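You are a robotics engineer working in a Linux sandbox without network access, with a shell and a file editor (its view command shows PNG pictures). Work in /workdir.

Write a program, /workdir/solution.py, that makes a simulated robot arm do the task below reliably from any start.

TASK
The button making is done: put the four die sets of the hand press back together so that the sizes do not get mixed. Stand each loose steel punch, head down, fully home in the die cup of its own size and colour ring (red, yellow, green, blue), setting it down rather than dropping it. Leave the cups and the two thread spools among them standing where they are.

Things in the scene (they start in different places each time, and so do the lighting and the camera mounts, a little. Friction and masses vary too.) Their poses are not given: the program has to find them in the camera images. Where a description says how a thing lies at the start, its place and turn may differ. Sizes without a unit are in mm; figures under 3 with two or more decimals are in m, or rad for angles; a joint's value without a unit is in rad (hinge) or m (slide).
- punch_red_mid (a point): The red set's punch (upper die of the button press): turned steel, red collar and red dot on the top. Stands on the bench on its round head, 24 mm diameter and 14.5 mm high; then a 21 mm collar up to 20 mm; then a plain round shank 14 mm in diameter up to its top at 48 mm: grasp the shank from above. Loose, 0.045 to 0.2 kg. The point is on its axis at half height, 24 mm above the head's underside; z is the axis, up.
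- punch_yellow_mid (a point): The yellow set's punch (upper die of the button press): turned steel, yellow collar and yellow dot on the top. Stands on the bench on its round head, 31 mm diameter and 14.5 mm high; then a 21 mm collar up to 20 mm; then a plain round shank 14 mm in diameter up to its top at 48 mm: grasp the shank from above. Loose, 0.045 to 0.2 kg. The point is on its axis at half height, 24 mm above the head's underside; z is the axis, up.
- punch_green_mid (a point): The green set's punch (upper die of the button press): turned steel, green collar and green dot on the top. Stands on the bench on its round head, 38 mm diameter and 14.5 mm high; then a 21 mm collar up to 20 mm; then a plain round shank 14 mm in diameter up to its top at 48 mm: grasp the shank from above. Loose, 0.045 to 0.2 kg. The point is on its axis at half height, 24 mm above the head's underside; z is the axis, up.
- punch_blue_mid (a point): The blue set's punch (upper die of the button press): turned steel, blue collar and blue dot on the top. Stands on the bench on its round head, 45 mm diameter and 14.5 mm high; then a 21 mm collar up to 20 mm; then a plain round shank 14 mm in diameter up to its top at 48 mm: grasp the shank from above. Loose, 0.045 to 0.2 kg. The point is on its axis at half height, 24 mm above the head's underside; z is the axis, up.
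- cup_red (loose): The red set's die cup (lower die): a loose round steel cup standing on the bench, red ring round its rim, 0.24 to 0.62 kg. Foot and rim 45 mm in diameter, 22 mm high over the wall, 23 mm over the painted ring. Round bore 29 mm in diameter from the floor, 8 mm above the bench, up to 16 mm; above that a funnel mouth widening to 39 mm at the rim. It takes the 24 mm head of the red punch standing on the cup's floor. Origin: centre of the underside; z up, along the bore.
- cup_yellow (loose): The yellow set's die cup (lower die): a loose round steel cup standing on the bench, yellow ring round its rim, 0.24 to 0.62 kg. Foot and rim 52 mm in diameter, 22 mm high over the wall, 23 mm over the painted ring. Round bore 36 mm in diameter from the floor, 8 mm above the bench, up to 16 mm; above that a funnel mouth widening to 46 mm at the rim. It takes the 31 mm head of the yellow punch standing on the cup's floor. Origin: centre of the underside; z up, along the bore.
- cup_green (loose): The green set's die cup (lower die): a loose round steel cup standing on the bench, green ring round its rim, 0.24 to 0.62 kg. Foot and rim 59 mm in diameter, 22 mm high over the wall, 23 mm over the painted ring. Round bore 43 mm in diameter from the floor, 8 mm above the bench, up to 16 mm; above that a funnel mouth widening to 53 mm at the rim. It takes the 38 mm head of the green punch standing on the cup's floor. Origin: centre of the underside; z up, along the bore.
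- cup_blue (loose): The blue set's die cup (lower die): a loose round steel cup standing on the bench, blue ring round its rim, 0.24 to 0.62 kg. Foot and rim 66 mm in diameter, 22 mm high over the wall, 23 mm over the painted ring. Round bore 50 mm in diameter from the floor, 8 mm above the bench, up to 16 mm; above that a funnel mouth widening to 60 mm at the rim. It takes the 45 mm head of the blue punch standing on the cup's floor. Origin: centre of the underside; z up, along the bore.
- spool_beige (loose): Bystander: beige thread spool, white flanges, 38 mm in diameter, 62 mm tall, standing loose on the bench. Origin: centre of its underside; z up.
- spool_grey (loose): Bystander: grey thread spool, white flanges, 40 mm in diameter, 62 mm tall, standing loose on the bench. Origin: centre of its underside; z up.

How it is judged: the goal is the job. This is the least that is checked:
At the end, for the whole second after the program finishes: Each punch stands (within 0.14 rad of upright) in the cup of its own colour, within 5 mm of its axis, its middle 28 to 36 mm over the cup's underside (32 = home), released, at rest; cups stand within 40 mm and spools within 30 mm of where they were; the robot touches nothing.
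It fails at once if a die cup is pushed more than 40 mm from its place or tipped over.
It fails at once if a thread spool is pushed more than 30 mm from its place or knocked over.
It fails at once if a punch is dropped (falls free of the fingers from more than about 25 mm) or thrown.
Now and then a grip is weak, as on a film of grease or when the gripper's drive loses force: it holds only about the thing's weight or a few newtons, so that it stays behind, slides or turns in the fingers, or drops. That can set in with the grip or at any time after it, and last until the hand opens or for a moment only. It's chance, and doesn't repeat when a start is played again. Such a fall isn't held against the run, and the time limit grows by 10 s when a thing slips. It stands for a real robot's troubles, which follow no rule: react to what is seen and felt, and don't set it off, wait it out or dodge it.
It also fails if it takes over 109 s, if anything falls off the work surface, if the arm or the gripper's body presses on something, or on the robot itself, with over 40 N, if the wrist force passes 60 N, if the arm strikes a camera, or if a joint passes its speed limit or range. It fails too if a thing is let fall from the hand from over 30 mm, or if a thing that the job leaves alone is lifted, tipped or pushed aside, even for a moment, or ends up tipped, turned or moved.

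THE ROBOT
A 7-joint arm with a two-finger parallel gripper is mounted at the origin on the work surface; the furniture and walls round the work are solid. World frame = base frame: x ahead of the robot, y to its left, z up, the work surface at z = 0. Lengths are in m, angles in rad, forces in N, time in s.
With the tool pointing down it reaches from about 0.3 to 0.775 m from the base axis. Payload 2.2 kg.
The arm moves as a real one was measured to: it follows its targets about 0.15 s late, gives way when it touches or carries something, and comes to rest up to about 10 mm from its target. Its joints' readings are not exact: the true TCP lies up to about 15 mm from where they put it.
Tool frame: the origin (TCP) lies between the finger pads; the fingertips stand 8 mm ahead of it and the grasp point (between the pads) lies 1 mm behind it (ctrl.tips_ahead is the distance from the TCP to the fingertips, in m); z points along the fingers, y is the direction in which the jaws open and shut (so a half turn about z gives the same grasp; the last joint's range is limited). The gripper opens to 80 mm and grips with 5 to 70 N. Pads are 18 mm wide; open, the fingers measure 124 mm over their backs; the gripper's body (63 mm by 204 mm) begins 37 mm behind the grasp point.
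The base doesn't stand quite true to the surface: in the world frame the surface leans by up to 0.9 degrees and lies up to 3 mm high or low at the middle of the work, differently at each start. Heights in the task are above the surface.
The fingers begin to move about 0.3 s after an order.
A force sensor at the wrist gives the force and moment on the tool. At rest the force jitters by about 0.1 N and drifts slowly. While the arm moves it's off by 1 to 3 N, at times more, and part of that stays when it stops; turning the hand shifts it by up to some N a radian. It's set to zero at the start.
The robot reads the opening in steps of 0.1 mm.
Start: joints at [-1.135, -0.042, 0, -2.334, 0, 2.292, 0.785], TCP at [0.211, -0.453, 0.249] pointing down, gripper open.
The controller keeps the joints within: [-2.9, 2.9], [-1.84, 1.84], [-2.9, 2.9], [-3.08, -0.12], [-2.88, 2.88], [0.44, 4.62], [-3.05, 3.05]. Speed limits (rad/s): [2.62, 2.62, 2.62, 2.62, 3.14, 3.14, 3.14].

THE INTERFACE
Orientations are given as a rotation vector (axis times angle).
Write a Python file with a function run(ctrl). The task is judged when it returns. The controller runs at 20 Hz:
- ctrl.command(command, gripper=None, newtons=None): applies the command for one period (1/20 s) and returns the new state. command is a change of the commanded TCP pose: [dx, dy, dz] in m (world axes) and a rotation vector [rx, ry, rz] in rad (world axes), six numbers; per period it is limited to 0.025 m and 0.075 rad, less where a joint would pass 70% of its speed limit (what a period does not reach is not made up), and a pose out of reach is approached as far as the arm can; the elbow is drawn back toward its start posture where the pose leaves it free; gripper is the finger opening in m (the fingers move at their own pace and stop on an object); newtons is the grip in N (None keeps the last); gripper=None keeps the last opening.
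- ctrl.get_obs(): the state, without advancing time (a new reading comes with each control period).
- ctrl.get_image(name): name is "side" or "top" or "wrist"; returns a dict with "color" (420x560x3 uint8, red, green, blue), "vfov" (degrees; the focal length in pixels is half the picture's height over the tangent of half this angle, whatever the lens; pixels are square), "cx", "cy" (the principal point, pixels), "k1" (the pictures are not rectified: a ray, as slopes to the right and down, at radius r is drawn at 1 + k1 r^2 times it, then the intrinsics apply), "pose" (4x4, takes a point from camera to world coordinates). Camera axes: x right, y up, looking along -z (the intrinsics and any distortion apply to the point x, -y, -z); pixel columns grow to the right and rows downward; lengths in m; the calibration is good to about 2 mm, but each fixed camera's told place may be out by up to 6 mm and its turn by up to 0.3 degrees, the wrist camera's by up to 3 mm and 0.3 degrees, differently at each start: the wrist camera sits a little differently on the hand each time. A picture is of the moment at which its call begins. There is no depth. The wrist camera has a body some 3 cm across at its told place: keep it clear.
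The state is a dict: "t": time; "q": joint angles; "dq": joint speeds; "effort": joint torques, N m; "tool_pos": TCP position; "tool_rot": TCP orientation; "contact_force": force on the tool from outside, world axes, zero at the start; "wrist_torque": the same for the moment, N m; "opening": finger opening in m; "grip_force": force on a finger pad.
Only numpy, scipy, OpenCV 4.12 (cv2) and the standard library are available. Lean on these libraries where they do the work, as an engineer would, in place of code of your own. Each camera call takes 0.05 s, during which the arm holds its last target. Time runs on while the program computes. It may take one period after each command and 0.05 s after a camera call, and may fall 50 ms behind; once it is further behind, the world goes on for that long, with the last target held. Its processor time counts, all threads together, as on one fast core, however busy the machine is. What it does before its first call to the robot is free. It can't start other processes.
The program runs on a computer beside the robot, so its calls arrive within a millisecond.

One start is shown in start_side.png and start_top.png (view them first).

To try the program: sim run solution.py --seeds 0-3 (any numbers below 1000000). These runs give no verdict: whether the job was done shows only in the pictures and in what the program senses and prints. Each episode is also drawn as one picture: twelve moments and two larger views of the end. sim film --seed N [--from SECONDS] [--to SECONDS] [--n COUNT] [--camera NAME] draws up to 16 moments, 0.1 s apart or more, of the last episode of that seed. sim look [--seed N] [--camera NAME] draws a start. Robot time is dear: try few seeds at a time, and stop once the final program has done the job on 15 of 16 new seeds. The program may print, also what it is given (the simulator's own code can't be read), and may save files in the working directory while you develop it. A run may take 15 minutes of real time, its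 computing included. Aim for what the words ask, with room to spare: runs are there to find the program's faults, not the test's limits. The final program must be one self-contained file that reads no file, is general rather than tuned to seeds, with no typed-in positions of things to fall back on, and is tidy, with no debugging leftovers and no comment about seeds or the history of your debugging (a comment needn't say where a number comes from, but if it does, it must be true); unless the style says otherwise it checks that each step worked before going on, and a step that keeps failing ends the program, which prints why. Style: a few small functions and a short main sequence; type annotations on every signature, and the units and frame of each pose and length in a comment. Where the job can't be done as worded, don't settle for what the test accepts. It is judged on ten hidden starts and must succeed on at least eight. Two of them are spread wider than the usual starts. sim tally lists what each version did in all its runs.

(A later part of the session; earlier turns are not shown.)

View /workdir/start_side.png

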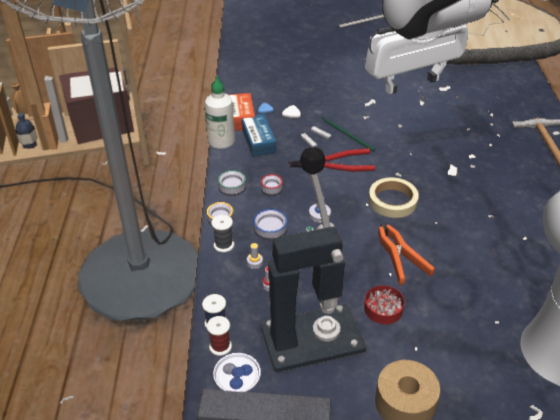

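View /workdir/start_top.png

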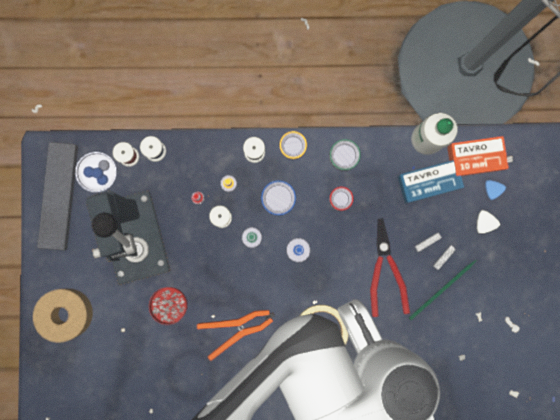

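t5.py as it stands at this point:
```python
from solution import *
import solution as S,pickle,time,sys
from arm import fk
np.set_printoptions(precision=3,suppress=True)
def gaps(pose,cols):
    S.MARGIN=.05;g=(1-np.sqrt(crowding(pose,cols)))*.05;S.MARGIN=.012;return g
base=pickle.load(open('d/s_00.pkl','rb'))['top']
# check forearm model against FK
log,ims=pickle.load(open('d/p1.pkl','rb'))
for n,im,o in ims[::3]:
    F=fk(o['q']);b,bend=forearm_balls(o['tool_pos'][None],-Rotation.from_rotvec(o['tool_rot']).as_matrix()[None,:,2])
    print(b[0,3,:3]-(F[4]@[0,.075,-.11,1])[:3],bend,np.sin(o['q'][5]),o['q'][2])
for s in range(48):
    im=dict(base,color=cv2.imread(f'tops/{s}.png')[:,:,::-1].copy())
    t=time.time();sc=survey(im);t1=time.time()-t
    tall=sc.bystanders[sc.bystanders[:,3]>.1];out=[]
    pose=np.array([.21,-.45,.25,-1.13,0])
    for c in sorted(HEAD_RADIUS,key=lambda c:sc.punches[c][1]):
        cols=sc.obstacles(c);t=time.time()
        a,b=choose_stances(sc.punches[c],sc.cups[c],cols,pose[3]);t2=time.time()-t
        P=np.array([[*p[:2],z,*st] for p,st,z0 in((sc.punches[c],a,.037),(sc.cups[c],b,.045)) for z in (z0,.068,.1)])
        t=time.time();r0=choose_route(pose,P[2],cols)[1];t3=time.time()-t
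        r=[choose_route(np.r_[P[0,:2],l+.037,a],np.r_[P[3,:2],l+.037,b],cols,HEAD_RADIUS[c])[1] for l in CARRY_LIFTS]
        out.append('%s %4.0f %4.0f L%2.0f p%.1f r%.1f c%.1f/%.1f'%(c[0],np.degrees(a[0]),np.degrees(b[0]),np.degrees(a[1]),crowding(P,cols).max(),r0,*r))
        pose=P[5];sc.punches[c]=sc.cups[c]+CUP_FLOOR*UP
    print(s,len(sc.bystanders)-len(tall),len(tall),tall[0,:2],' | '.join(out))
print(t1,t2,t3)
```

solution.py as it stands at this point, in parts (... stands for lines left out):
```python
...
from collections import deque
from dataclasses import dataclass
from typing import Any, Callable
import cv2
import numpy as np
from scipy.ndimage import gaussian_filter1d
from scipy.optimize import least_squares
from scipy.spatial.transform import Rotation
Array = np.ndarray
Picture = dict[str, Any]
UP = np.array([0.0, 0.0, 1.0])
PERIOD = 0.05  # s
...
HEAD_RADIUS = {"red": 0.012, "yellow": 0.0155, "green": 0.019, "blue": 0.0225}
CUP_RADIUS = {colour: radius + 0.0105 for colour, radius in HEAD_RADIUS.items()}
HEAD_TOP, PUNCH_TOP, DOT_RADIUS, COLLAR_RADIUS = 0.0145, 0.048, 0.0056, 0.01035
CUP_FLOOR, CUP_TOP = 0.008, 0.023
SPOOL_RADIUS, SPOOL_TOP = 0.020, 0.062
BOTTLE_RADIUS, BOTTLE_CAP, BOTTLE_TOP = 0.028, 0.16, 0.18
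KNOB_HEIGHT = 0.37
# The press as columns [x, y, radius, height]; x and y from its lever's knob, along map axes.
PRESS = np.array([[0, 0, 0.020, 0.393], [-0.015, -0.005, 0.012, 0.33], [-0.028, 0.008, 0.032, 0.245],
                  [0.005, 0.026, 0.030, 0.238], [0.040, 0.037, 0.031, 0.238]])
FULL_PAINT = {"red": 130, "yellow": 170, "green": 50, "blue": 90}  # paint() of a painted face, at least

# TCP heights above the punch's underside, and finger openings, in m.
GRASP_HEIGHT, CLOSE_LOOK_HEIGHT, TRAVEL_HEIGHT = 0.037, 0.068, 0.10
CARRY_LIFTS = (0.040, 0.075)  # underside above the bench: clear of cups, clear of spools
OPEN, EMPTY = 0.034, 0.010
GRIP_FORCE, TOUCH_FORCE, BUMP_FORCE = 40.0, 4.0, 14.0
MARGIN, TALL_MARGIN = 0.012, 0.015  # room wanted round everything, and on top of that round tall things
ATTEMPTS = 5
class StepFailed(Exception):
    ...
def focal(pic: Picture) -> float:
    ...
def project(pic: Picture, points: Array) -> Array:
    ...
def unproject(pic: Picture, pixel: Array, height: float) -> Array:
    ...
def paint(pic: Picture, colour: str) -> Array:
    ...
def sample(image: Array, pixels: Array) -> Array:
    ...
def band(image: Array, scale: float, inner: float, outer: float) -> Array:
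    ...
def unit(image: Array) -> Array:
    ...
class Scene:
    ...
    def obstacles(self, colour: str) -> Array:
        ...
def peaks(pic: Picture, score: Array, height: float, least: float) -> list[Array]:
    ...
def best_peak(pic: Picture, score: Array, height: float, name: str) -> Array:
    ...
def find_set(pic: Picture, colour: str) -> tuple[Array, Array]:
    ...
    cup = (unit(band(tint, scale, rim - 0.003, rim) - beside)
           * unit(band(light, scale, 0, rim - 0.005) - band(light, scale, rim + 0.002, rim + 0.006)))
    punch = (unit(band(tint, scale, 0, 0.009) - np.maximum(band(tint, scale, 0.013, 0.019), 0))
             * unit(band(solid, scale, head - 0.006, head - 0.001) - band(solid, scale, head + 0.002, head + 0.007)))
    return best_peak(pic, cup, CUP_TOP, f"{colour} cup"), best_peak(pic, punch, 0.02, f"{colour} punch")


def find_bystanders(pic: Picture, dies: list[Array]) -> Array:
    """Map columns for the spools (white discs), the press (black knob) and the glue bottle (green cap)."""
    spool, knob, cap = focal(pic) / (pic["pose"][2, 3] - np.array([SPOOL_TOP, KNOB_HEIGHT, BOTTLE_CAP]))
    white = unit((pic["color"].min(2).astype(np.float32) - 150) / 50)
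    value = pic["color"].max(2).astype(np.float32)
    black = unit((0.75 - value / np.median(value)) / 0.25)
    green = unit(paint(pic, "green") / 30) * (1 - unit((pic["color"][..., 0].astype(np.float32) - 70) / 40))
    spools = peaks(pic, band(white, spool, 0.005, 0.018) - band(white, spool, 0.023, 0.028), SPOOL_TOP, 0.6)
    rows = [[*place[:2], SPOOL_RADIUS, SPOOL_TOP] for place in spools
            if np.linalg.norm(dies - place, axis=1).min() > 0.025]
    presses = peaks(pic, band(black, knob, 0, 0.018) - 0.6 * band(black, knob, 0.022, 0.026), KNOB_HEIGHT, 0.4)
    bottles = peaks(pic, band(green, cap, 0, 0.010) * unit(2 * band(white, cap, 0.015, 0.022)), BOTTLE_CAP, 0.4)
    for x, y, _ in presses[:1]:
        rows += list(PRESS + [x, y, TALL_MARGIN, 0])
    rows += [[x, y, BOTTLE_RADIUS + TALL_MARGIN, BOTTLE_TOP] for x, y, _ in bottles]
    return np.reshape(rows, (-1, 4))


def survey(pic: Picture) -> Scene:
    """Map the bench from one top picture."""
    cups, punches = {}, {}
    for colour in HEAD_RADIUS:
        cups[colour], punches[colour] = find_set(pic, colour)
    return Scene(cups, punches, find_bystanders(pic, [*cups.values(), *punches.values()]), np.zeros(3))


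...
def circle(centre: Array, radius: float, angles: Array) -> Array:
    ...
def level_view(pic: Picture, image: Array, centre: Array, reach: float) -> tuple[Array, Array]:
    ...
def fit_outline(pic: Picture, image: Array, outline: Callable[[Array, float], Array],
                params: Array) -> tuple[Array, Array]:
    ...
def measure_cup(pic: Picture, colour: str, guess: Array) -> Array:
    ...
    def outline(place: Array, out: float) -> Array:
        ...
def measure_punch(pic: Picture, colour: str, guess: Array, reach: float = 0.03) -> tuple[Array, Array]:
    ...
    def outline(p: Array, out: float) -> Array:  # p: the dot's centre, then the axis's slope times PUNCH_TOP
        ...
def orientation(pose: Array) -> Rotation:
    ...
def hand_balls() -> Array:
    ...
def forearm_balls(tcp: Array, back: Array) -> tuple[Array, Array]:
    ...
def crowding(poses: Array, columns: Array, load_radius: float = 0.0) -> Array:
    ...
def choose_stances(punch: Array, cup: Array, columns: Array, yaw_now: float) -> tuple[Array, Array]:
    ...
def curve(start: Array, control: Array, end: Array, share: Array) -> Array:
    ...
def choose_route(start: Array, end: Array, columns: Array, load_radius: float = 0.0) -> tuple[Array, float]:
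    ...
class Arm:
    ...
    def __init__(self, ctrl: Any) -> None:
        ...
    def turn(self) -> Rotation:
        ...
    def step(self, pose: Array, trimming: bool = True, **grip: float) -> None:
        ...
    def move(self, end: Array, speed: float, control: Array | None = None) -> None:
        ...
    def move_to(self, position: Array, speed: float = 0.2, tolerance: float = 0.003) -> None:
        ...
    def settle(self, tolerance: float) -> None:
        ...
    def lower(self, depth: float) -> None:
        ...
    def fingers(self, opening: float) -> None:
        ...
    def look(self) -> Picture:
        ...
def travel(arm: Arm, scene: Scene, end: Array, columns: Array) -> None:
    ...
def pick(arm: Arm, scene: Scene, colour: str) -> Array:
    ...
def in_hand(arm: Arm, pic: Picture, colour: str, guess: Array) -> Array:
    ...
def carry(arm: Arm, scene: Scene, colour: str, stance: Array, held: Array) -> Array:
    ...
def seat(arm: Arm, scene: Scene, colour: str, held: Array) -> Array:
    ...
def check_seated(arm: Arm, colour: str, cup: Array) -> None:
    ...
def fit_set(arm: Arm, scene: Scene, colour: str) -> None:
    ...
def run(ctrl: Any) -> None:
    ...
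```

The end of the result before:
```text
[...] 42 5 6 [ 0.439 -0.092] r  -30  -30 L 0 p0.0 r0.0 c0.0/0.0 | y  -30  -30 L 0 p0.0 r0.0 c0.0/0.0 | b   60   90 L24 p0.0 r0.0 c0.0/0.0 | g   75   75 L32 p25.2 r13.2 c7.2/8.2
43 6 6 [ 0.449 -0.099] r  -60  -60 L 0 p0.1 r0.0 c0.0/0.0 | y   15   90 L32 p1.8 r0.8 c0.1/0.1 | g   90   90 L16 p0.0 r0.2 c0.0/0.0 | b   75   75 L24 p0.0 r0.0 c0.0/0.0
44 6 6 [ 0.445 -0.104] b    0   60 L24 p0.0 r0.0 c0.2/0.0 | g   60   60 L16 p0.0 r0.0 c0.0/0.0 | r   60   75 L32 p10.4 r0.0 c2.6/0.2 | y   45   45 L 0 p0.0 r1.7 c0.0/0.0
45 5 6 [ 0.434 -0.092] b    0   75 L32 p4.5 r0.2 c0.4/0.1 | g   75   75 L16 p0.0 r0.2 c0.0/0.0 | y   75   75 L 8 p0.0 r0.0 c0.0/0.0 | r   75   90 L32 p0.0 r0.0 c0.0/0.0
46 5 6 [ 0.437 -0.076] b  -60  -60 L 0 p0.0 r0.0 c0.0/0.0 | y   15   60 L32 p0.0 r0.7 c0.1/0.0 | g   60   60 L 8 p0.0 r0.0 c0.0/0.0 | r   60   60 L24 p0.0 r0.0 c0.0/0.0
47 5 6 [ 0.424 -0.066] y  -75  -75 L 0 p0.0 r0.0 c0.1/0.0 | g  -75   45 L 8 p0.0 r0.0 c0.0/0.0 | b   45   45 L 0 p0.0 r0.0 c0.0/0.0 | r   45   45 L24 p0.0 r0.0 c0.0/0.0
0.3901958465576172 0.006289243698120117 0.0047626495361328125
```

```bash
cd /workdir; cat > t6.py <<'E'
from solution import *
import pickle
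O=[]
for s in range(48):
    I=cv2.imread(f'tops/{s}.png');O.append(cv2.resize(np.uint8(np.clip(I[160:290,60:180]*2.,0,255)),None,fx=1.5,fy=1.5))
cv2.imwrite('m.png',np.vstack([np.hstack(O[k:k+12]) for k in range(0,48,12)]))
for i in range(8):
    im=pickle.load(open(f'd/s_{i:02d}.pkl','rb'))['top'];b=cv2.blur(im['color'],(5,5))
    print([b[tuple(project(im,np.array(p)).astype(int)[::-1])] for p in [(.429,-.055,.373),(.47,-.035,.1),(.44,-.02,.235),(.3,-.1,0)]],np.median(im['color'].max(2)))
E
python3 t6.py
```

View /workdir/m.png

```text
[array([59, 55, 52], dtype=uint8), array([45, 48, 48], dtype=uint8), array([57, 54, 50], dtype=uint8), array([176, 116, 105], dtype=uint8)] 114.0
[array([61, 58, 56], dtype=uint8), array([33, 35, 36], dtype=uint8), array([61, 58, 55], dtype=uint8), array([171, 131, 124], dtype=uint8)] 118.0
[array([60, 58, 57], dtype=uint8), array([36, 38, 39], dtype=uint8), array([57, 55, 54], dtype=uint8), array([175, 114, 108], dtype=uint8)] 115.0
[array([45, 44, 42], dtype=uint8), array([59, 66, 68], dtype=uint8), array([59, 63, 63], dtype=uint8), array([187, 121, 114], dtype=uint8)] 108.0
[array([61, 57, 53], dtype=uint8), array([37, 39, 40], dtype=uint8), array([57, 53, 50], dtype=uint8), array([173, 121, 111], dtype=uint8)] 107.0
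[array([63, 62, 62], dtype=uint8), array([49, 52, 54], dtype=uint8), array([65, 64, 64], dtype=uint8), array([167, 129, 124], dtype=uint8)] 117.0
[array([61, 59, 60], dtype=uint8), array([48, 51, 53], dtype=uint8), array([62, 63, 65], dtype=uint8), array([173, 102,  98], dtype=uint8)] 111.0
[array([57, 55, 53], dtype=uint8), array([36, 38, 40], dtype=uint8), array([57, 54, 52], dtype=uint8), array([178, 116, 108], dtype=uint8)] 115.0
```

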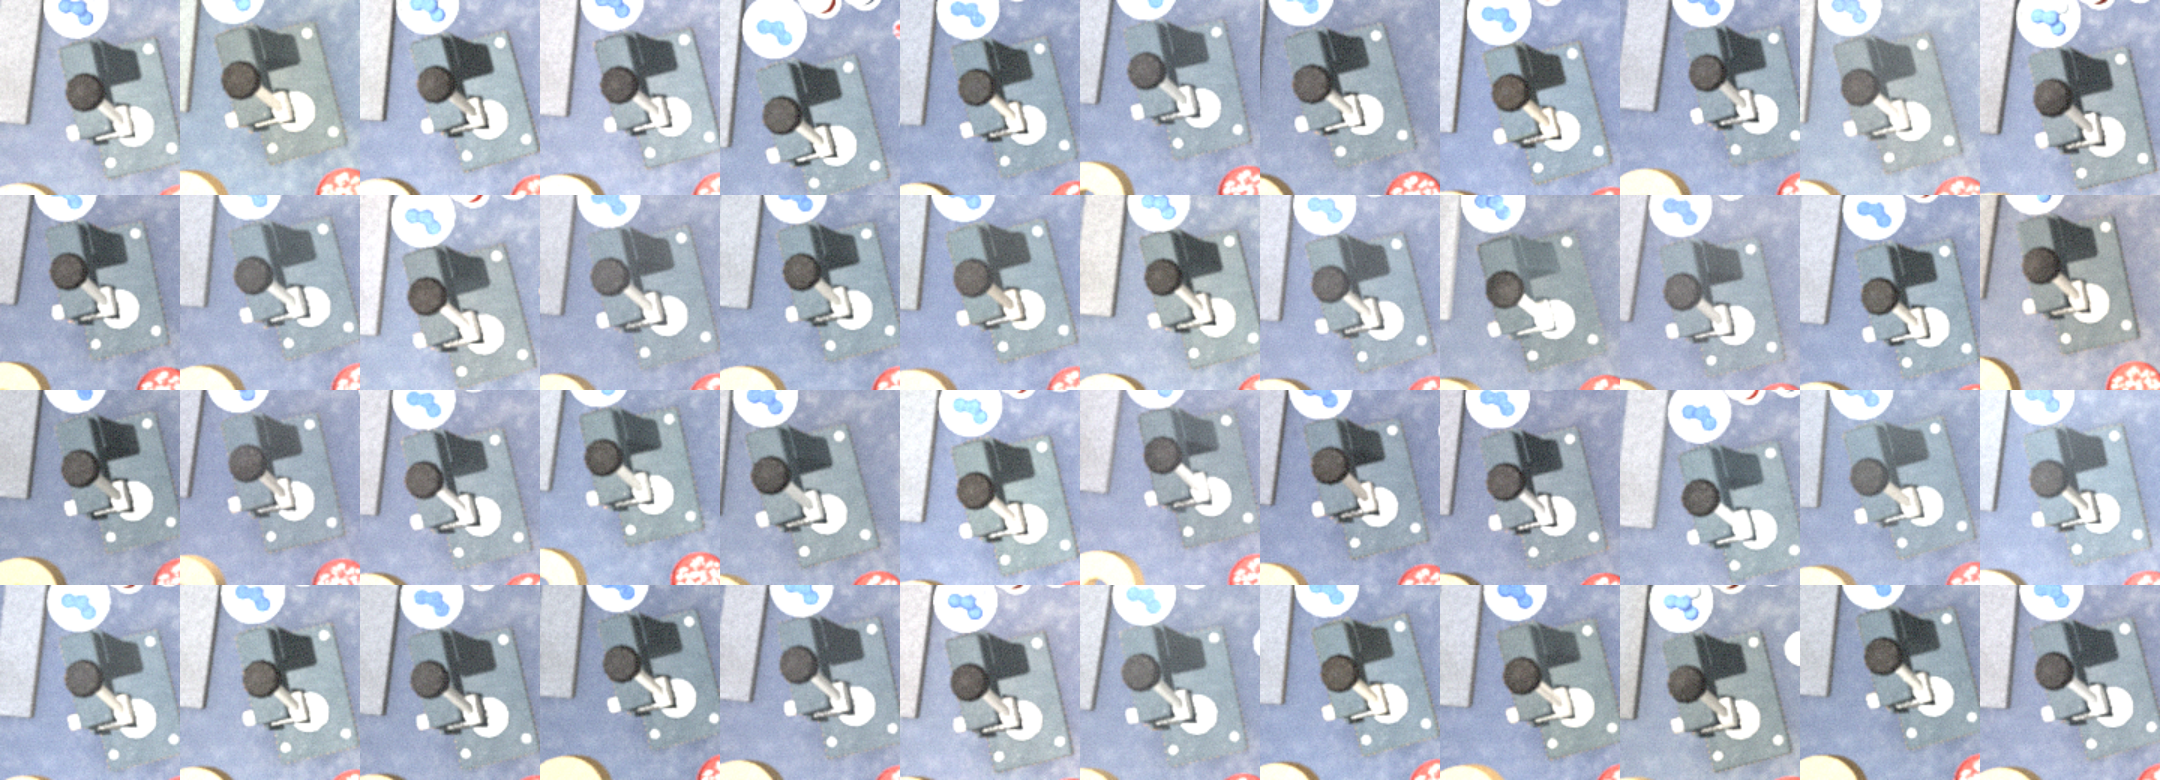

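```bash
cd /workdir; python3 - <<'E'
s=open('solution.py').read()
a=s.index('def find_bystanders');b=s.index('def survey')
s=s[:a]+'''def find_bystanders(pic: Picture, dies: list[Array]) -> Array:
    """Map columns for the spools (white discs), the press (warm black knob) and the glue bottle (green cap)."""
    spool, knob, cap = focal(pic) / (pic["pose"][2, 3] - np.array([SPOOL_TOP, KNOB_HEIGHT, BOTTLE_CAP]))
    r, g, b = cv2.split(cv2.blur(pic["color"].astype(np.float32), (3, 3)) + 1)
    white = unit((pic["color"].min(2).astype(np.float32) - 150) / 50)
    black = unit((0.9 - np.maximum(r, b) / np.median(b)) / 0.2)
    warm = np.clip((r - g) / (r + g) / 0.04, -1.5, 1.5)
    green = unit(paint(pic, "green") / 30) * unit((110 - r) / 40)
    spools = peaks(pic, band(white, spool, 0.005, 0.018) - band(white, spool, 0.023, 0.028), SPOOL_TOP, 0.6)
    presses = peaks(pic, band(black, knob, 0, 0.016) ** 2 * (band(warm, knob, 0, 0.015) - band(warm, knob, 0.019, 0.025)),
                    KNOB_HEIGHT, 0.4)
    bottles = peaks(pic, band(green, cap, 0, 0.010) * unit(2 * band(white, cap, 0.015, 0.022)), BOTTLE_CAP, 0.4)
    rows = [[*place[:2], SPOOL_RADIUS, SPOOL_TOP] for place in spools
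            if np.linalg.norm(dies - place, axis=1).min() > 0.025]
    for x, y, _ in presses[:1]:
        rows += list(PRESS + [x, y, TALL_MARGIN, 0])
    rows += [[x, y, BOTTLE_RADIUS + TALL_MARGIN, BOTTLE_TOP] for x, y, _ in bottles]
    return np.reshape(rows, (-1, 4))


'''+s[b:]
s=s.replace("[0, 0, 0.020, 0.393]","[0, 0, 0.018, 0.39]")
open('solution.py','w').write(s)
E
cat > t7.py <<'E'
from solution import *
import solution as S,pickle
np.set_printoptions(precision=3,suppress=True)
base=pickle.load(open('d/s_00.pkl','rb'))['top']
pk=S.peaks
def spy(pic,score,h,least):
    if h in(KNOB_HEIGHT,BOTTLE_CAP):
        m=cv2.GaussianBlur(score,(0,0),.8);L=[]
        for i in range(2):
            _,v,_,p=cv2.minMaxLoc(m);L+=[round(v,2),p];cv2.circle(m,p,14,0,-1)
        print(L,end='')
    return pk(pic,score,h,least)
S.peaks=spy
for i in range(8):
    sc=survey(pickle.load(open(f'd/s_{i:02d}.pkl','rb'))['top']);t=sc.bystanders;print(t[t[:,3]>.38,:2],t[t[:,3]==BOTTLE_TOP,:2])
sift=cv2.SIFT_create();k0,d0=sift.detectAndCompute(base['color'],None);out=[]
for s in range(48):
    I=cv2.imread(f'tops/{s}.png')[:,:,::-1].copy();k,d=sift.detectAndCompute(I,None)
    M=[a for a,b in cv2.BFMatcher().knnMatch(d0,d,k=2) if a.distance<.75*b.distance]
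    A=np.float32([k0[m.queryIdx].pt for m in M]);B=np.float32([k[m.trainIdx].pt for m in M]);ok=(A[:,1]>120)&((A[:,1]<300)|(A[:,0]<200)|(A[:,0]>460))
    H,_=cv2.estimateAffine2D(B[ok],A[ok],ransacReprojThreshold=1.5)
    sc=survey(dict(base,color=cv2.warpAffine(I,H,(560,420),flags=cv2.INTER_CUBIC,borderMode=cv2.BORDER_REPLICATE)));t=sc.bystanders
    print(s,t[t[:,3]>.38,:2],t[t[:,3]==BOTTLE_TOP,:2])
    sc.bystanders=np.r_[t[t[:,3]<.1],PRESS+[.429,-.055,TALL_MARGIN,0],[[.595,-.588,BOTTLE_RADIUS+TALL_MARGIN,BOTTLE_TOP]]];out.append(sc)
pickle.dump(out,open('d/scenes.pkl','wb'))
E
python3 t7.py
cat > t5.py <<'E'
from solution import *
import solution as S,pickle,time,sys
np.set_printoptions(precision=3,suppress=True)
for s,sc in enumerate(pickle.load(open('d/scenes.pkl','rb'))):
    out=[];pose=np.array([.21,-.45,.25,-1.13,0])
    for c in sorted(HEAD_RADIUS,key=lambda c:sc.punches[c][1]):
        cols=sc.obstacles(c)
        a,b=choose_stances(sc.punches[c],sc.cups[c],cols,pose[3])
        P=np.array([[*p[:2],z,*st] for p,st,z0 in((sc.punches[c],a,.037),(sc.cups[c],b,.045)) for z in (z0,.068,.1)])
        r0=choose_route(pose,P[2],cols)[1]
        r=[choose_route(np.r_[P[0,:2],l+.037,a],np.r_[P[3,:2],l+.037,b],cols,HEAD_RADIUS[c])[1] for l in CARRY_LIFTS]
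        cr=crowding(P,cols)
        out.append('%s %4.0f %4.0f L%2.0f p%.1f r%.1f c%.1f/%.1f'%(c[0],np.degrees(a[0]),np.degrees(b[0]),np.degrees(a[1]),cr.max(),r0,*r)+(str(P[cr.argmax(),:3]) if cr.max()>.8 else ''))
        pose=P[5];sc.punches[c]=sc.cups[c]+CUP_FLOOR*UP
    print(s,' | '.join(out))
E
python3 t5.py
```

```text
[1.43, (100, 213), 0.1, (387, 216)][0.99, (453, 108), 0.17, (455, 165)][[ 0.429 -0.054]] [[ 0.593 -0.586]]
[1.42, (110, 216), 0.24, (205, 419)][0.99, (455, 112), 0.12, (458, 169)][[ 0.431 -0.062]] [[ 0.599 -0.596]]
[1.32, (101, 237), 0.29, (525, 0)][0.99, (453, 128), 0.12, (455, 185)][[ 0.428 -0.056]] [[ 0.592 -0.59 ]]
[1.19, (103, 222), 0.06, (116, 228)][0.95, (449, 117), 0.06, (450, 174)][[ 0.424 -0.062]] [[ 0.596 -0.602]]
[1.19, (100, 206), 0.1, (113, 212)][0.98, (449, 122), 0.14, (448, 179)][[ 0.428 -0.061]] [[ 0.594 -0.6  ]]
[0.99, (100, 218), 0.12, (559, 33)][0.95, (457, 134), 0.06, (418, 199)][[ 0.431 -0.063]] [[ 0.599 -0.601]]
[1.07, (104, 208), 0.16, (516, 26)][0.98, (452, 121), 0.05, (413, 185)][[ 0.427 -0.061]] [[ 0.592 -0.594]]
[1.28, (115, 214), 0.29, (200, 419)][0.99, (461, 119), 0.14, (464, 177)][[ 0.426 -0.058]] [[ 0.596 -0.589]]
[1.28, (103, 212), 0.11, (325, 320)][0.99, (454, 107), 0.13, (455, 165)]0 [[ 0.43  -0.058]] [[ 0.595 -0.588]]
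[1.43, (100, 213), 0.1, (387, 216)][0.99, (453, 108), 0.17, (455, 165)]1 [[ 0.429 -0.054]] [[ 0.593 -0.586]]
[1.41, (101, 211), 0.29, (193, 419)][0.99, (453, 107), 0.12, (455, 165)]2 [[ 0.432 -0.056]] [[ 0.595 -0.586]]
[1.26, (100, 212), 0.31, (197, 419)][0.99, (453, 107), 0.1, (455, 166)]3 [[ 0.431 -0.054]] [[ 0.595 -0.586]]
[1.32, (101, 213), 0.22, (518, 0)][0.99, (453, 108), 0.12, (455, 165)]4 [[ 0.429 -0.056]] [[ 0.593 -0.586]]
[1.29, (104, 209), 0.32, (193, 419)][0.99, (453, 107), 0.11, (455, 165)]5 [[ 0.435 -0.06 ]] [[ 0.595 -0.586]]
[1.19, (98, 210), 0.13, (559, 16)][0.99, (452, 107), 0.05, (416, 174)]6 [[ 0.433 -0.052]] [[ 0.595 -0.584]]
[1.39, (101, 213), 0.13, (484, 31)][0.99, (454, 108), 0.12, (455, 165)]7 [[ 0.429 -0.056]] [[ 0.593 -0.588]]
[1.74, (103, 207), 0.26, (486, 38)][0.99, (453, 107), 0.1, (455, 165)]8 [[ 0.437 -0.058]] [[ 0.595 -0.586]]
[1.37, (100, 206), 0.21, (201, 419)][0.99, (452, 106), 0.11, (455, 165)]9 [[ 0.439 -0.054]] [[ 0.596 -0.585]]
[1.01, (101, 211), 0.15, (205, 419)][0.99, (453, 107), 0.14, (455, 165)]10 [[ 0.432 -0.056]] [[ 0.595 -0.586]]
[1.3, (102, 210), 0.13, (555, 24)][0.98, (454, 108), 0.12, (455, 166)]11 [[ 0.433 -0.057]] [[ 0.593 -0.588]]
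[1.36, (101, 211), 0.21, (197, 419)][0.99, (453, 107), 0.12, (455, 165)]12 [[ 0.432 -0.056]] [[ 0.595 -0.586]]
[1.01, (97, 213), 0.11, (520, 0)][0.99, (452, 107), 0.07, (415, 174)]13 [[ 0.429 -0.05 ]] [[ 0.595 -0.584]]
[1.34, (100, 209), 0.12, (388, 216)][0.99, (453, 107), 0.12, (454, 166)]14 [[ 0.435 -0.054]] [[ 0.595 -0.586]]
[0.95, (99, 210), 0.19, (127, 195)][0.99, (453, 107), 0.07, (455, 165)]15 [[ 0.433 -0.053]] [[ 0.595 -0.586]]
[1.41, (102, 210), 0.35, (200, 419)][0.99, (453, 107), 0.12, (455, 165)]16 [[ 0.433 -0.057]] [[ 0.595 -0.586]]
[1.26, (101, 213), 0.4, (518, 0)][0.99, (454, 107), 0.06, (415, 174)]17 [[ 0.429 -0.056]] [[ 0.595 -0.588]]
[1.28, (102, 208), 0.32, (184, 419)][0.99, (453, 107), 0.15, (455, 166)]18 [[ 0.436 -0.057]] [[ 0.595 -0.586]]
[1.0, (100, 210), 0.32, (188, 419)][0.99, (453, 107), 0.11, (455, 165)]19 [[ 0.433 -0.054]] [[ 0.595 -0.586]]
[1.21, (102, 213), 0.08, (116, 216)][0.95, (453, 108), 0.06, (455, 165)]20 [[ 0.429 -0.057]] [[ 0.593 -0.586]]
[0.93, (99, 212), 0.15, (518, 0)][0.99, (452, 108), 0.11, (455, 165)]21 [[ 0.431 -0.053]] [[ 0.593 -0.584]]
[1.32, (101, 213), 0.31, (518, 0)][0.99, (452, 108), 0.12, (455, 165)]22 [[ 0.429 -0.056]] [[ 0.593 -0.584]]
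[1.19, (102, 210), 0.1, (343, 321)][0.98, (453, 108), 0.14, (455, 166)]23 [[ 0.433 -0.057]] [[ 0.593 -0.586]]
[1.35, (100, 213), 0.21, (520, 0)][0.99, (453, 107), 0.12, (455, 164)]24 [[ 0.429 -0.054]] [[ 0.595 -0.586]]
[1.07, (103, 209), 0.14, (516, 6)][0.98, (454, 107), 0.05, (416, 174)]25 [[ 0.435 -0.058]] [[ 0.595 -0.588]]
[1.24, (98, 211), 0.12, (112, 213)][0.98, (452, 107), 0.07, (455, 166)]26 [[ 0.432 -0.052]] [[ 0.595 -0.584]]
[1.33, (101, 211), 0.3, (190, 419)][0.99, (453, 107), 0.12, (455, 165)]27 [[ 0.432 -0.056]] [[ 0.595 -0.586]]
[1.21, (98, 208), 0.16, (196, 417)][0.99, (452, 107), 0.13, (455, 165)]28 [[ 0.436 -0.052]] [[ 0.595 -0.584]]
[1.47, (100, 212), 0.19, (326, 319)][0.99, (452, 107), 0.11, (455, 165)]29 [[ 0.431 -0.054]] [[ 0.595 -0.584]]
[0.99, (102, 207), 0.23, (198, 419)][0.99, (453, 106), 0.11, (455, 165)]30 [[ 0.437 -0.057]] [[ 0.596 -0.586]]
[1.42, (104, 207), 0.25, (508, 18)][0.99, (453, 107), 0.1, (455, 165)]31 [[ 0.437 -0.06 ]] [[ 0.595 -0.586]]
[1.31, (101, 211), 0.15, (115, 212)][0.99, (453, 107), 0.11, (455, 165)]32 [[ 0.432 -0.056]] [[ 0.595 -0.586]]
[1.25, (98, 213), 0.14, (521, 0)][0.99, (452, 107), 0.12, (455, 165)]33 [[ 0.429 -0.052]] [[ 0.595 -0.584]]
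[0.94, (99, 214), 0.36, (519, 0)][0.98, (453, 108), 0.06, (455, 165)]34 [[ 0.428 -0.053]] [[ 0.593 -0.586]]
[0.94, (100, 212), 0.17, (125, 194)][0.96, (453, 107), 0.06, (415, 174)]35 [[ 0.431 -0.054]] [[ 0.595 -0.586]]
[1.13, (100, 207), 0.26, (509, 17)][0.98, (452, 106), 0.07, (415, 174)]36 [[ 0.437 -0.054]] [[ 0.596 -0.585]]
[1.36, (102, 213), 0.13, (517, 0)][0.99, (453, 108), 0.13, (455, 165)]37 [[ 0.429 -0.057]] [[ 0.593 -0.586]]
[1.2, (98, 211), 0.15, (112, 212)][0.98, (452, 107), 0.07, (455, 165)]38 [[ 0.432 -0.052]] [[ 0.595 -0.584]]
[1.29, (100, 212), 0.29, (186, 419)][0.99, (453, 107), 0.11, (455, 165)]39 [[ 0.431 -0.054]] [[ 0.595 -0.586]]
[1.16, (98, 208), 0.16, (526, 0)][0.99, (452, 106), 0.07, (455, 165)]40 [[ 0.436 -0.052]] [[ 0.596 -0.585]]
[1.27, (99, 209), 0.08, (113, 212)][0.98, (452, 107), 0.05, (455, 166)]41 [[ 0.435 -0.053]] [[ 0.595 -0.584]]
[0.99, (99, 210), 0.12, (559, 23)][0.95, (452, 108), 0.06, (416, 174)]42 [[ 0.433 -0.053]] [[ 0.593 -0.584]]
[1.61, (103, 213), 0.43, (517, 0)][0.99, (453, 108), 0.11, (455, 165)]43 [[ 0.429 -0.058]] [[ 0.593 -0.586]]
[1.4, (100, 212), 0.21, (559, 14)][0.99, (453, 107), 0.11, (455, 165)]44 [[ 0.431 -0.054]] [[ 0.595 -0.586]]
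[1.24, (99, 210), 0.12, (113, 212)][0.98, (452, 108), 0.15, (455, 165)]45 [[ 0.433 -0.053]] [[ 0.593 -0.584]]
[1.45, (102, 207), 0.41, (207, 419)][0.99, (453, 106), 0.07, (416, 174)]46 [[ 0.437 -0.057]] [[ 0.596 -0.586]]
[1.29, (99, 211), 0.1, (387, 216)][0.99, (453, 107), 0.12, (455, 165)]47 [[ 0.432 -0.053]] [[ 0.595 -0.586]]
0 g   15   60 L32 p0.0 r0.0 c0.1/0.0 | y   60   60 L 8 p0.0 r0.0 c0.0/0.0 | r   60   60 L16 p0.0 r0.0 c0.0/0.0 | b   75   75 L16 p0.0 r0.0 c0.0/0.0
1 r   45   90 L24 p0.0 r0.0 c0.1/0.0 | y   90   90 L24 p0.0 r0.0 c0.0/0.0 | b   90   90 L 0 p0.0 r0.0 c0.0/0.0 | g   90   90 L 8 p0.0 r0.0 c0.0/0.0
2 b    0   45 L24 p0.0 r0.0 c0.1/0.0 | y   45   45 L 0 p0.0 r0.0 c0.0/0.0 | g   75   75 L16 p0.0 r0.0 c0.2/0.0 | r   45   60 L32 p0.1 r0.0 c0.1/0.0
3 b    0   45 L24 p0.0 r0.0 c0.1/0.0 | g   45   45 L 0 p0.0 r0.0 c0.0/0.0 | r   45   45 L 0 p0.0 r0.0 c0.0/0.0 | y   45   45 L32 p0.0 r0.0 c0.0/0.0
4 g  -60  -60 L 0 p0.0 r0.0 c0.0/0.0 | y   30   45 L16 p0.0 r0.0 c0.0/0.0 | b   45   75 L16 p0.0 r0.0 c0.0/0.0 | r   90   90 L32 p5.0 r0.0 c0.1/0.0[ 0.533 -0.119  0.037]
5 y    0   30 L24 p0.0 r0.0 c0.0/0.0 | r   30   30 L 0 p0.0 r0.0 c0.0/0.0 | b   30   30 L 0 p0.0 r0.0 c0.0/0.0 | g   30   60 L24 p0.0 r0.0 c0.2/0.0
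6 b  -60  -60 L 0 p0.0 r0.0 c0.0/0.0 | g   30   60 L32 p0.0 r0.7 c0.1/0.0 | y   90   90 L16 p0.0 r0.0 c0.1/0.0 | r   90   90 L16 p0.0 r0.0 c0.0/0.0
7 y  -60  -45 L 0 p0.0 r0.0 c0.0/0.0 | b  -45  -45 L 0 p0.0 r0.0 c0.0/0.0 | r   60   90 L32 p0.0 r0.0 c0.0/0.0 | g   90   90 L24 p0.0 r0.0 c0.0/0.0
8 r  -60  -60 L 0 p0.0 r0.0 c0.0/0.0 | y   15   30 L24 p0.0 r0.0 c0.0/0.0 | b   30   30 L 0 p0.0 r0.1 c0.0/0.0 | g   30   30 L24 p0.0 r0.1 c0.0/0.0
9 g  -60  -60 L 0 p0.0 r0.0 c0.0/0.0 | b   15   30 L24 p0.0 r0.2 c0.0/0.0 | r   45   75 L 8 p0.0 r0.0 c0.0/0.0 | y   75   75 L32 p0.8 r0.0 c0.1/0.1
10 r  -60  -60 L 0 p0.0 r0.0 c0.0/0.0 | y  -15   75 L 8 p0.0 r0.0 c0.0/0.0 | b   75   75 L 0 p0.0 r0.0 c0.0/0.0 | g   60   60 L32 p0.0 r0.0 c0.1/0.0
11 y    0   90 L 8 p0.0 r0.0 c0.1/0.0 | r   90  105 L24 p0.0 r0.0 c0.1/0.0 | b  105  105 L 0 p0.0 r0.0 c0.0/0.0 | g  105  105 L 0 p0.0 r0.0 c0.0/0.0
12 b   15   75 L16 p0.0 r0.0 c0.1/0.0 | g   75   75 L 0 p0.0 r0.0 c0.0/0.0 | y   75   75 L16 p0.0 r0.0 c0.0/0.0 | r   75   75 L16 p0.0 r0.0 c0.0/0.0
13 b  -60   75 L 8 p0.0 r0.0 c0.0/0.0 | r   75   75 L16 p0.0 r0.0 c0.0/0.0 | g   75   75 L 0 p0.0 r0.0 c0.0/0.0 | y   75   75 L 8 p0.0 r0.0 c0.0/0.0
14 g  -60  -60 L 0 p0.0 r0.0 c0.0/0.0 | b  -60  -60 L 0 p0.0 r0.0 c0.0/0.0 | y   45   75 L32 p1.8 r0.1 c0.1/0.1[ 0.442 -0.13   0.1  ] | r   75   75 L32 p0.7 r0.2 c0.1/0.0
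15 r  -75  -75 L 0 p0.0 r0.0 c0.0/0.0 | y   15   75 L32 p1.9 r0.2 c0.1/0.1[ 0.46  -0.131  0.1  ] | g   90   90 L24 p0.0 r0.1 c0.0/0.0 | b   90  135 L24 p0.0 r0.0 c0.0/0.0
16 b    0   60 L24 p0.0 r0.0 c0.1/0.0 | y   60   60 L32 p0.0 r0.0 c0.1/0.0 | r   60   60 L 8 p0.0 r0.0 c0.0/0.0 | g   90   90 L 8 p0.0 r0.0 c0.0/0.0
17 g  -45   75 L32 p0.3 r4.9 c0.5/0.6 | y   75   75 L 0 p0.0 r0.0 c0.0/0.0 | r   75   75 L 8 p0.0 r0.0 c0.0/0.0 | b   75   75 L16 p0.0 r0.0 c0.0/0.0
18 g  -75  -75 L 0 p0.0 r0.0 c0.0/0.0 | y  105  105 L16 p0.0 r0.0 c0.0/0.0 | r   90   90 L32 p0.2 r0.0 c0.0/0.0 | b   45   60 L32 p0.1 r0.1 c0.0/0.0
19 b  -60  -60 L 0 p0.0 r0.0 c0.1/0.0 | y  -60  -60 L 0 p0.0 r0.0 c0.0/0.0 | g   15   60 L24 p0.0 r0.1 c0.1/0.0 | r   90   90 L 8 p0.0 r0.0 c0.0/0.0
20 g    0   90 L16 p0.0 r0.0 c0.0/0.0 | y   90   90 L 0 p0.0 r0.0 c0.1/0.0 | b   90   90 L 0 p0.0 r0.0 c0.0/0.0 | r   90   90 L16 p0.0 r0.0 c0.0/0.0
21 y   60   60 L 8 p0.0 r0.0 c0.0/0.0 | r   60  105 L32 p0.0 r0.0 c0.1/0.0 | g  105  105 L 0 p0.0 r0.1 c0.0/0.0 | b  105  105 L16 p0.0 r0.0 c0.0/0.0
22 g  -60  -60 L 0 p0.0 r0.0 c0.0/0.0 | r   45  120 L32 p0.0 r0.0 c0.0/0.0 | y   75   45 L32 p0.7 r0.0 c0.1/0.0 | b   45   45 L 8 p0.0 r0.1 c0.0/0.0
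23 b    0   60 L32 p0.0 r0.2 c0.1/0.0 | y   60   60 L 0 p0.0 r0.0 c0.0/0.0 | r   60   60 L 0 p0.0 r0.0 c0.0/0.0 | g   60   90 L16 p0.0 r0.0 c0.0/0.0
24 y  -75  -75 L 0 p0.0 r0.0 c0.0/0.0 | b   30   30 L16 p0.0 r0.1 c0.0/0.0 | r   45   45 L16 p0.0 r0.0 c0.1/0.0 | g   60   60 L32 p0.0 r0.0 c0.0/0.0
25 y  -60  -60 L 0 p0.0 r0.0 c0.0/0.0 | r  -60  -60 L 0 p0.0 r0.0 c0.1/0.0 | b   15   45 L24 p0.0 r0.1 c0.0/0.0 | g   45   90 L 8 p0.0 r0.0 c0.1/0.0
26 b  -60   75 L 8 p0.0 r0.0 c0.0/0.0 | r   75   75 L 8 p0.0 r0.0 c0.0/0.0 | y   60   60 L16 p0.0 r0.0 c0.0/0.0 | g   60   30 L32 p0.0 r0.0 c0.1/0.0
27 r -105 -105 L16 p0.0 r0.0 c0.1/0.0 | y -105 -105 L 0 p0.0 r0.0 c0.0/0.0 | g   90   75 L24 p0.0 r0.0 c0.0/0.0 | b   75   90 L32 p0.4 r0.0 c1.4/0.0
28 y  -60  -60 L 0 p0.0 r0.0 c0.0/0.0 | g   15  105 L32 p0.6 r0.3 c0.8/0.0 | b  105  105 L 0 p0.0 r0.0 c0.0/0.0 | r  135  120 L32 p0.0 r0.0 c0.0/0.0
29 g  -60   45 L 8 p0.0 r0.0 c0.1/0.0 | r   45   60 L 8 p0.0 r0.0 c0.1/0.0 | b   60   60 L 0 p0.0 r0.0 c0.0/0.0 | y   75   75 L32 p1.8 r0.0 c0.1/0.1[ 0.436 -0.13   0.045]
30 r  -30   75 L32 p1.7 r4.2 c0.5/0.6[ 0.477 -0.133  0.068] | g   75   75 L 0 p0.0 r0.1 c0.0/0.0 | b   75   75 L 0 p0.0 r0.0 c0.1/0.0 | y   75   75 L16 p0.0 r0.0 c0.1/0.0
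31 y  -60  -60 L 0 p0.0 r0.0 c0.0/0.0 | r  -60  -60 L 0 p0.0 r0.0 c0.0/0.0 | b   45   60 L16 p0.0 r0.0 c0.0/0.0 | g   75   75 L32 p2.8 r0.2 c0.3/0.1[ 0.486 -0.129  0.037]
32 b  -60  -60 L 0 p0.0 r0.0 c0.0/0.0 | g   45   60 L32 p0.6 r0.1 c0.1/0.1 | r   60   60 L 8 p0.0 r0.1 c0.0/0.0 | y   60   60 L16 p0.0 r0.0 c0.0/0.0
33 y  -60  -60 L 0 p0.0 r0.0 c0.0/0.0 | g   15  105 L32 p0.0 r0.2 c0.1/0.0 | r  105  105 L 0 p0.0 r0.0 c0.0/0.0 | b   90   90 L 8 p0.0 r0.0 c0.0/0.0
34 y  -60  -60 L 0 p0.0 r0.0 c0.0/0.0 | r  -60   45 L 8 p0.0 r0.0 c0.0/0.0 | b   45   45 L16 p0.0 r0.0 c0.2/0.0 | g   60  135 L32 p0.0 r0.0 c0.1/0.0
35 g  -60  -60 L 0 p0.0 r0.0 c0.0/0.0 | y  -60  -60 L 0 p0.0 r0.0 c0.0/0.0 | b   90   90 L 8 p0.0 r0.0 c0.0/0.0 | r   90   90 L24 p0.0 r0.0 c0.0/0.0
36 y   30   45 L24 p0.0 r0.0 c0.4/0.0 | b   45   45 L 0 p0.0 r0.0 c0.0/0.0 | g   45   15 L32 p0.0 r0.0 c0.0/0.0 | r   60   60 L32 p1.3 r0.0 c0.1/0.1[ 0.477 -0.145  0.037]
37 b   60   60 L24 p0.0 r0.0 c0.2/0.0 | g   60   60 L 0 p0.0 r0.0 c0.0/0.0 | r   30   30 L24 p0.0 r0.0 c0.0/0.0 | y   45   45 L 8 p0.0 r0.0 c0.0/0.0
38 y    0   90 L24 p0.0 r0.0 c0.0/0.0 | r   75   75 L32 p0.0 r0.0 c0.0/0.0 | g   75   75 L 0 p0.0 r0.0 c0.0/0.0 | b   75   75 L 8 p0.0 r0.0 c0.1/0.0
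39 r  -60  -60 L 0 p0.0 r0.0 c0.0/0.0 | g -105 -105 L16 p0.0 r0.0 c0.0/0.0 | b -105 -105 L 0 p0.0 r0.1 c0.1/0.0 | y   75   75 L32 p5.3 r0.5 c1.1/0.7[ 0.485 -0.118  0.068]
40 y  -60  -60 L 0 p0.0 r0.0 c0.0/0.0 | r  -60  -60 L 0 p0.0 r0.0 c0.0/0.0 | b   60   60 L16 p0.1 r0.0 c0.2/0.0 | g  105  105 L32 p0.4 r0.0 c0.1/0.0
41 r  -60  -60 L 0 p0.0 r0.0 c0.0/0.0 | g   15   45 L24 p0.0 r0.0 c0.0/0.0 | y    0   75 L32 p0.3 r0.0 c0.0/0.0 | b   75   75 L 8 p0.0 r0.1 c0.0/0.0
42 r  -30  -30 L 0 p0.0 r0.0 c0.0/0.0 | y  -30  -30 L 0 p0.0 r0.0 c0.0/0.0 | b   45   45 L16 p0.0 r0.0 c0.1/0.0 | g   75   75 L32 p4.2 r0.4 c0.3/0.1[ 0.479 -0.122  0.068]
43 r  -60  -60 L 0 p0.0 r0.0 c0.0/0.0 | y   30   45 L32 p0.0 r0.4 c0.0/0.0 | g   45   75 L 0 p0.0 r0.1 c0.0/0.0 | b   75   75 L24 p0.0 r0.0 c0.0/0.0
44 b -105  -90 L16 p0.0 r0.0 c0.3/0.0 | g  -90   15 L 8 p0.0 r0.1 c0.0/0.0 | r   75  105 L32 p0.2 r0.0 c0.1/0.0 | y  135  135 L 0 p0.0 r0.0 c0.0/0.0
45 b   30   75 L32 p0.0 r0.0 c0.0/0.0 | g   75   75 L 8 p0.0 r0.0 c0.0/0.0 | y   75   75 L 0 p0.0 r0.0 c0.0/0.0 | r   75   90 L24 p0.0 r0.0 c0.0/0.0
46 b  -60  -60 L 0 p0.0 r0.0 c0.0/0.0 | y   15   60 L32 p0.0 r1.3 c0.1/0.0 | g   60   60 L 8 p0.0 r0.0 c0.0/0.0 | r   60   60 L24 p0.0 r0.0 c0.0/0.0
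47 y  -75  -75 L 0 p0.0 r0.0 c0.0/0.0 | g  -75   60 L 8 p0.0 r0.0 c0.1/0.0 | b   60   60 L 0 p0.0 r0.0 c0.0/0.0 | r   60   45 L24 p0.0 r0.0 c0.0/0.0
```

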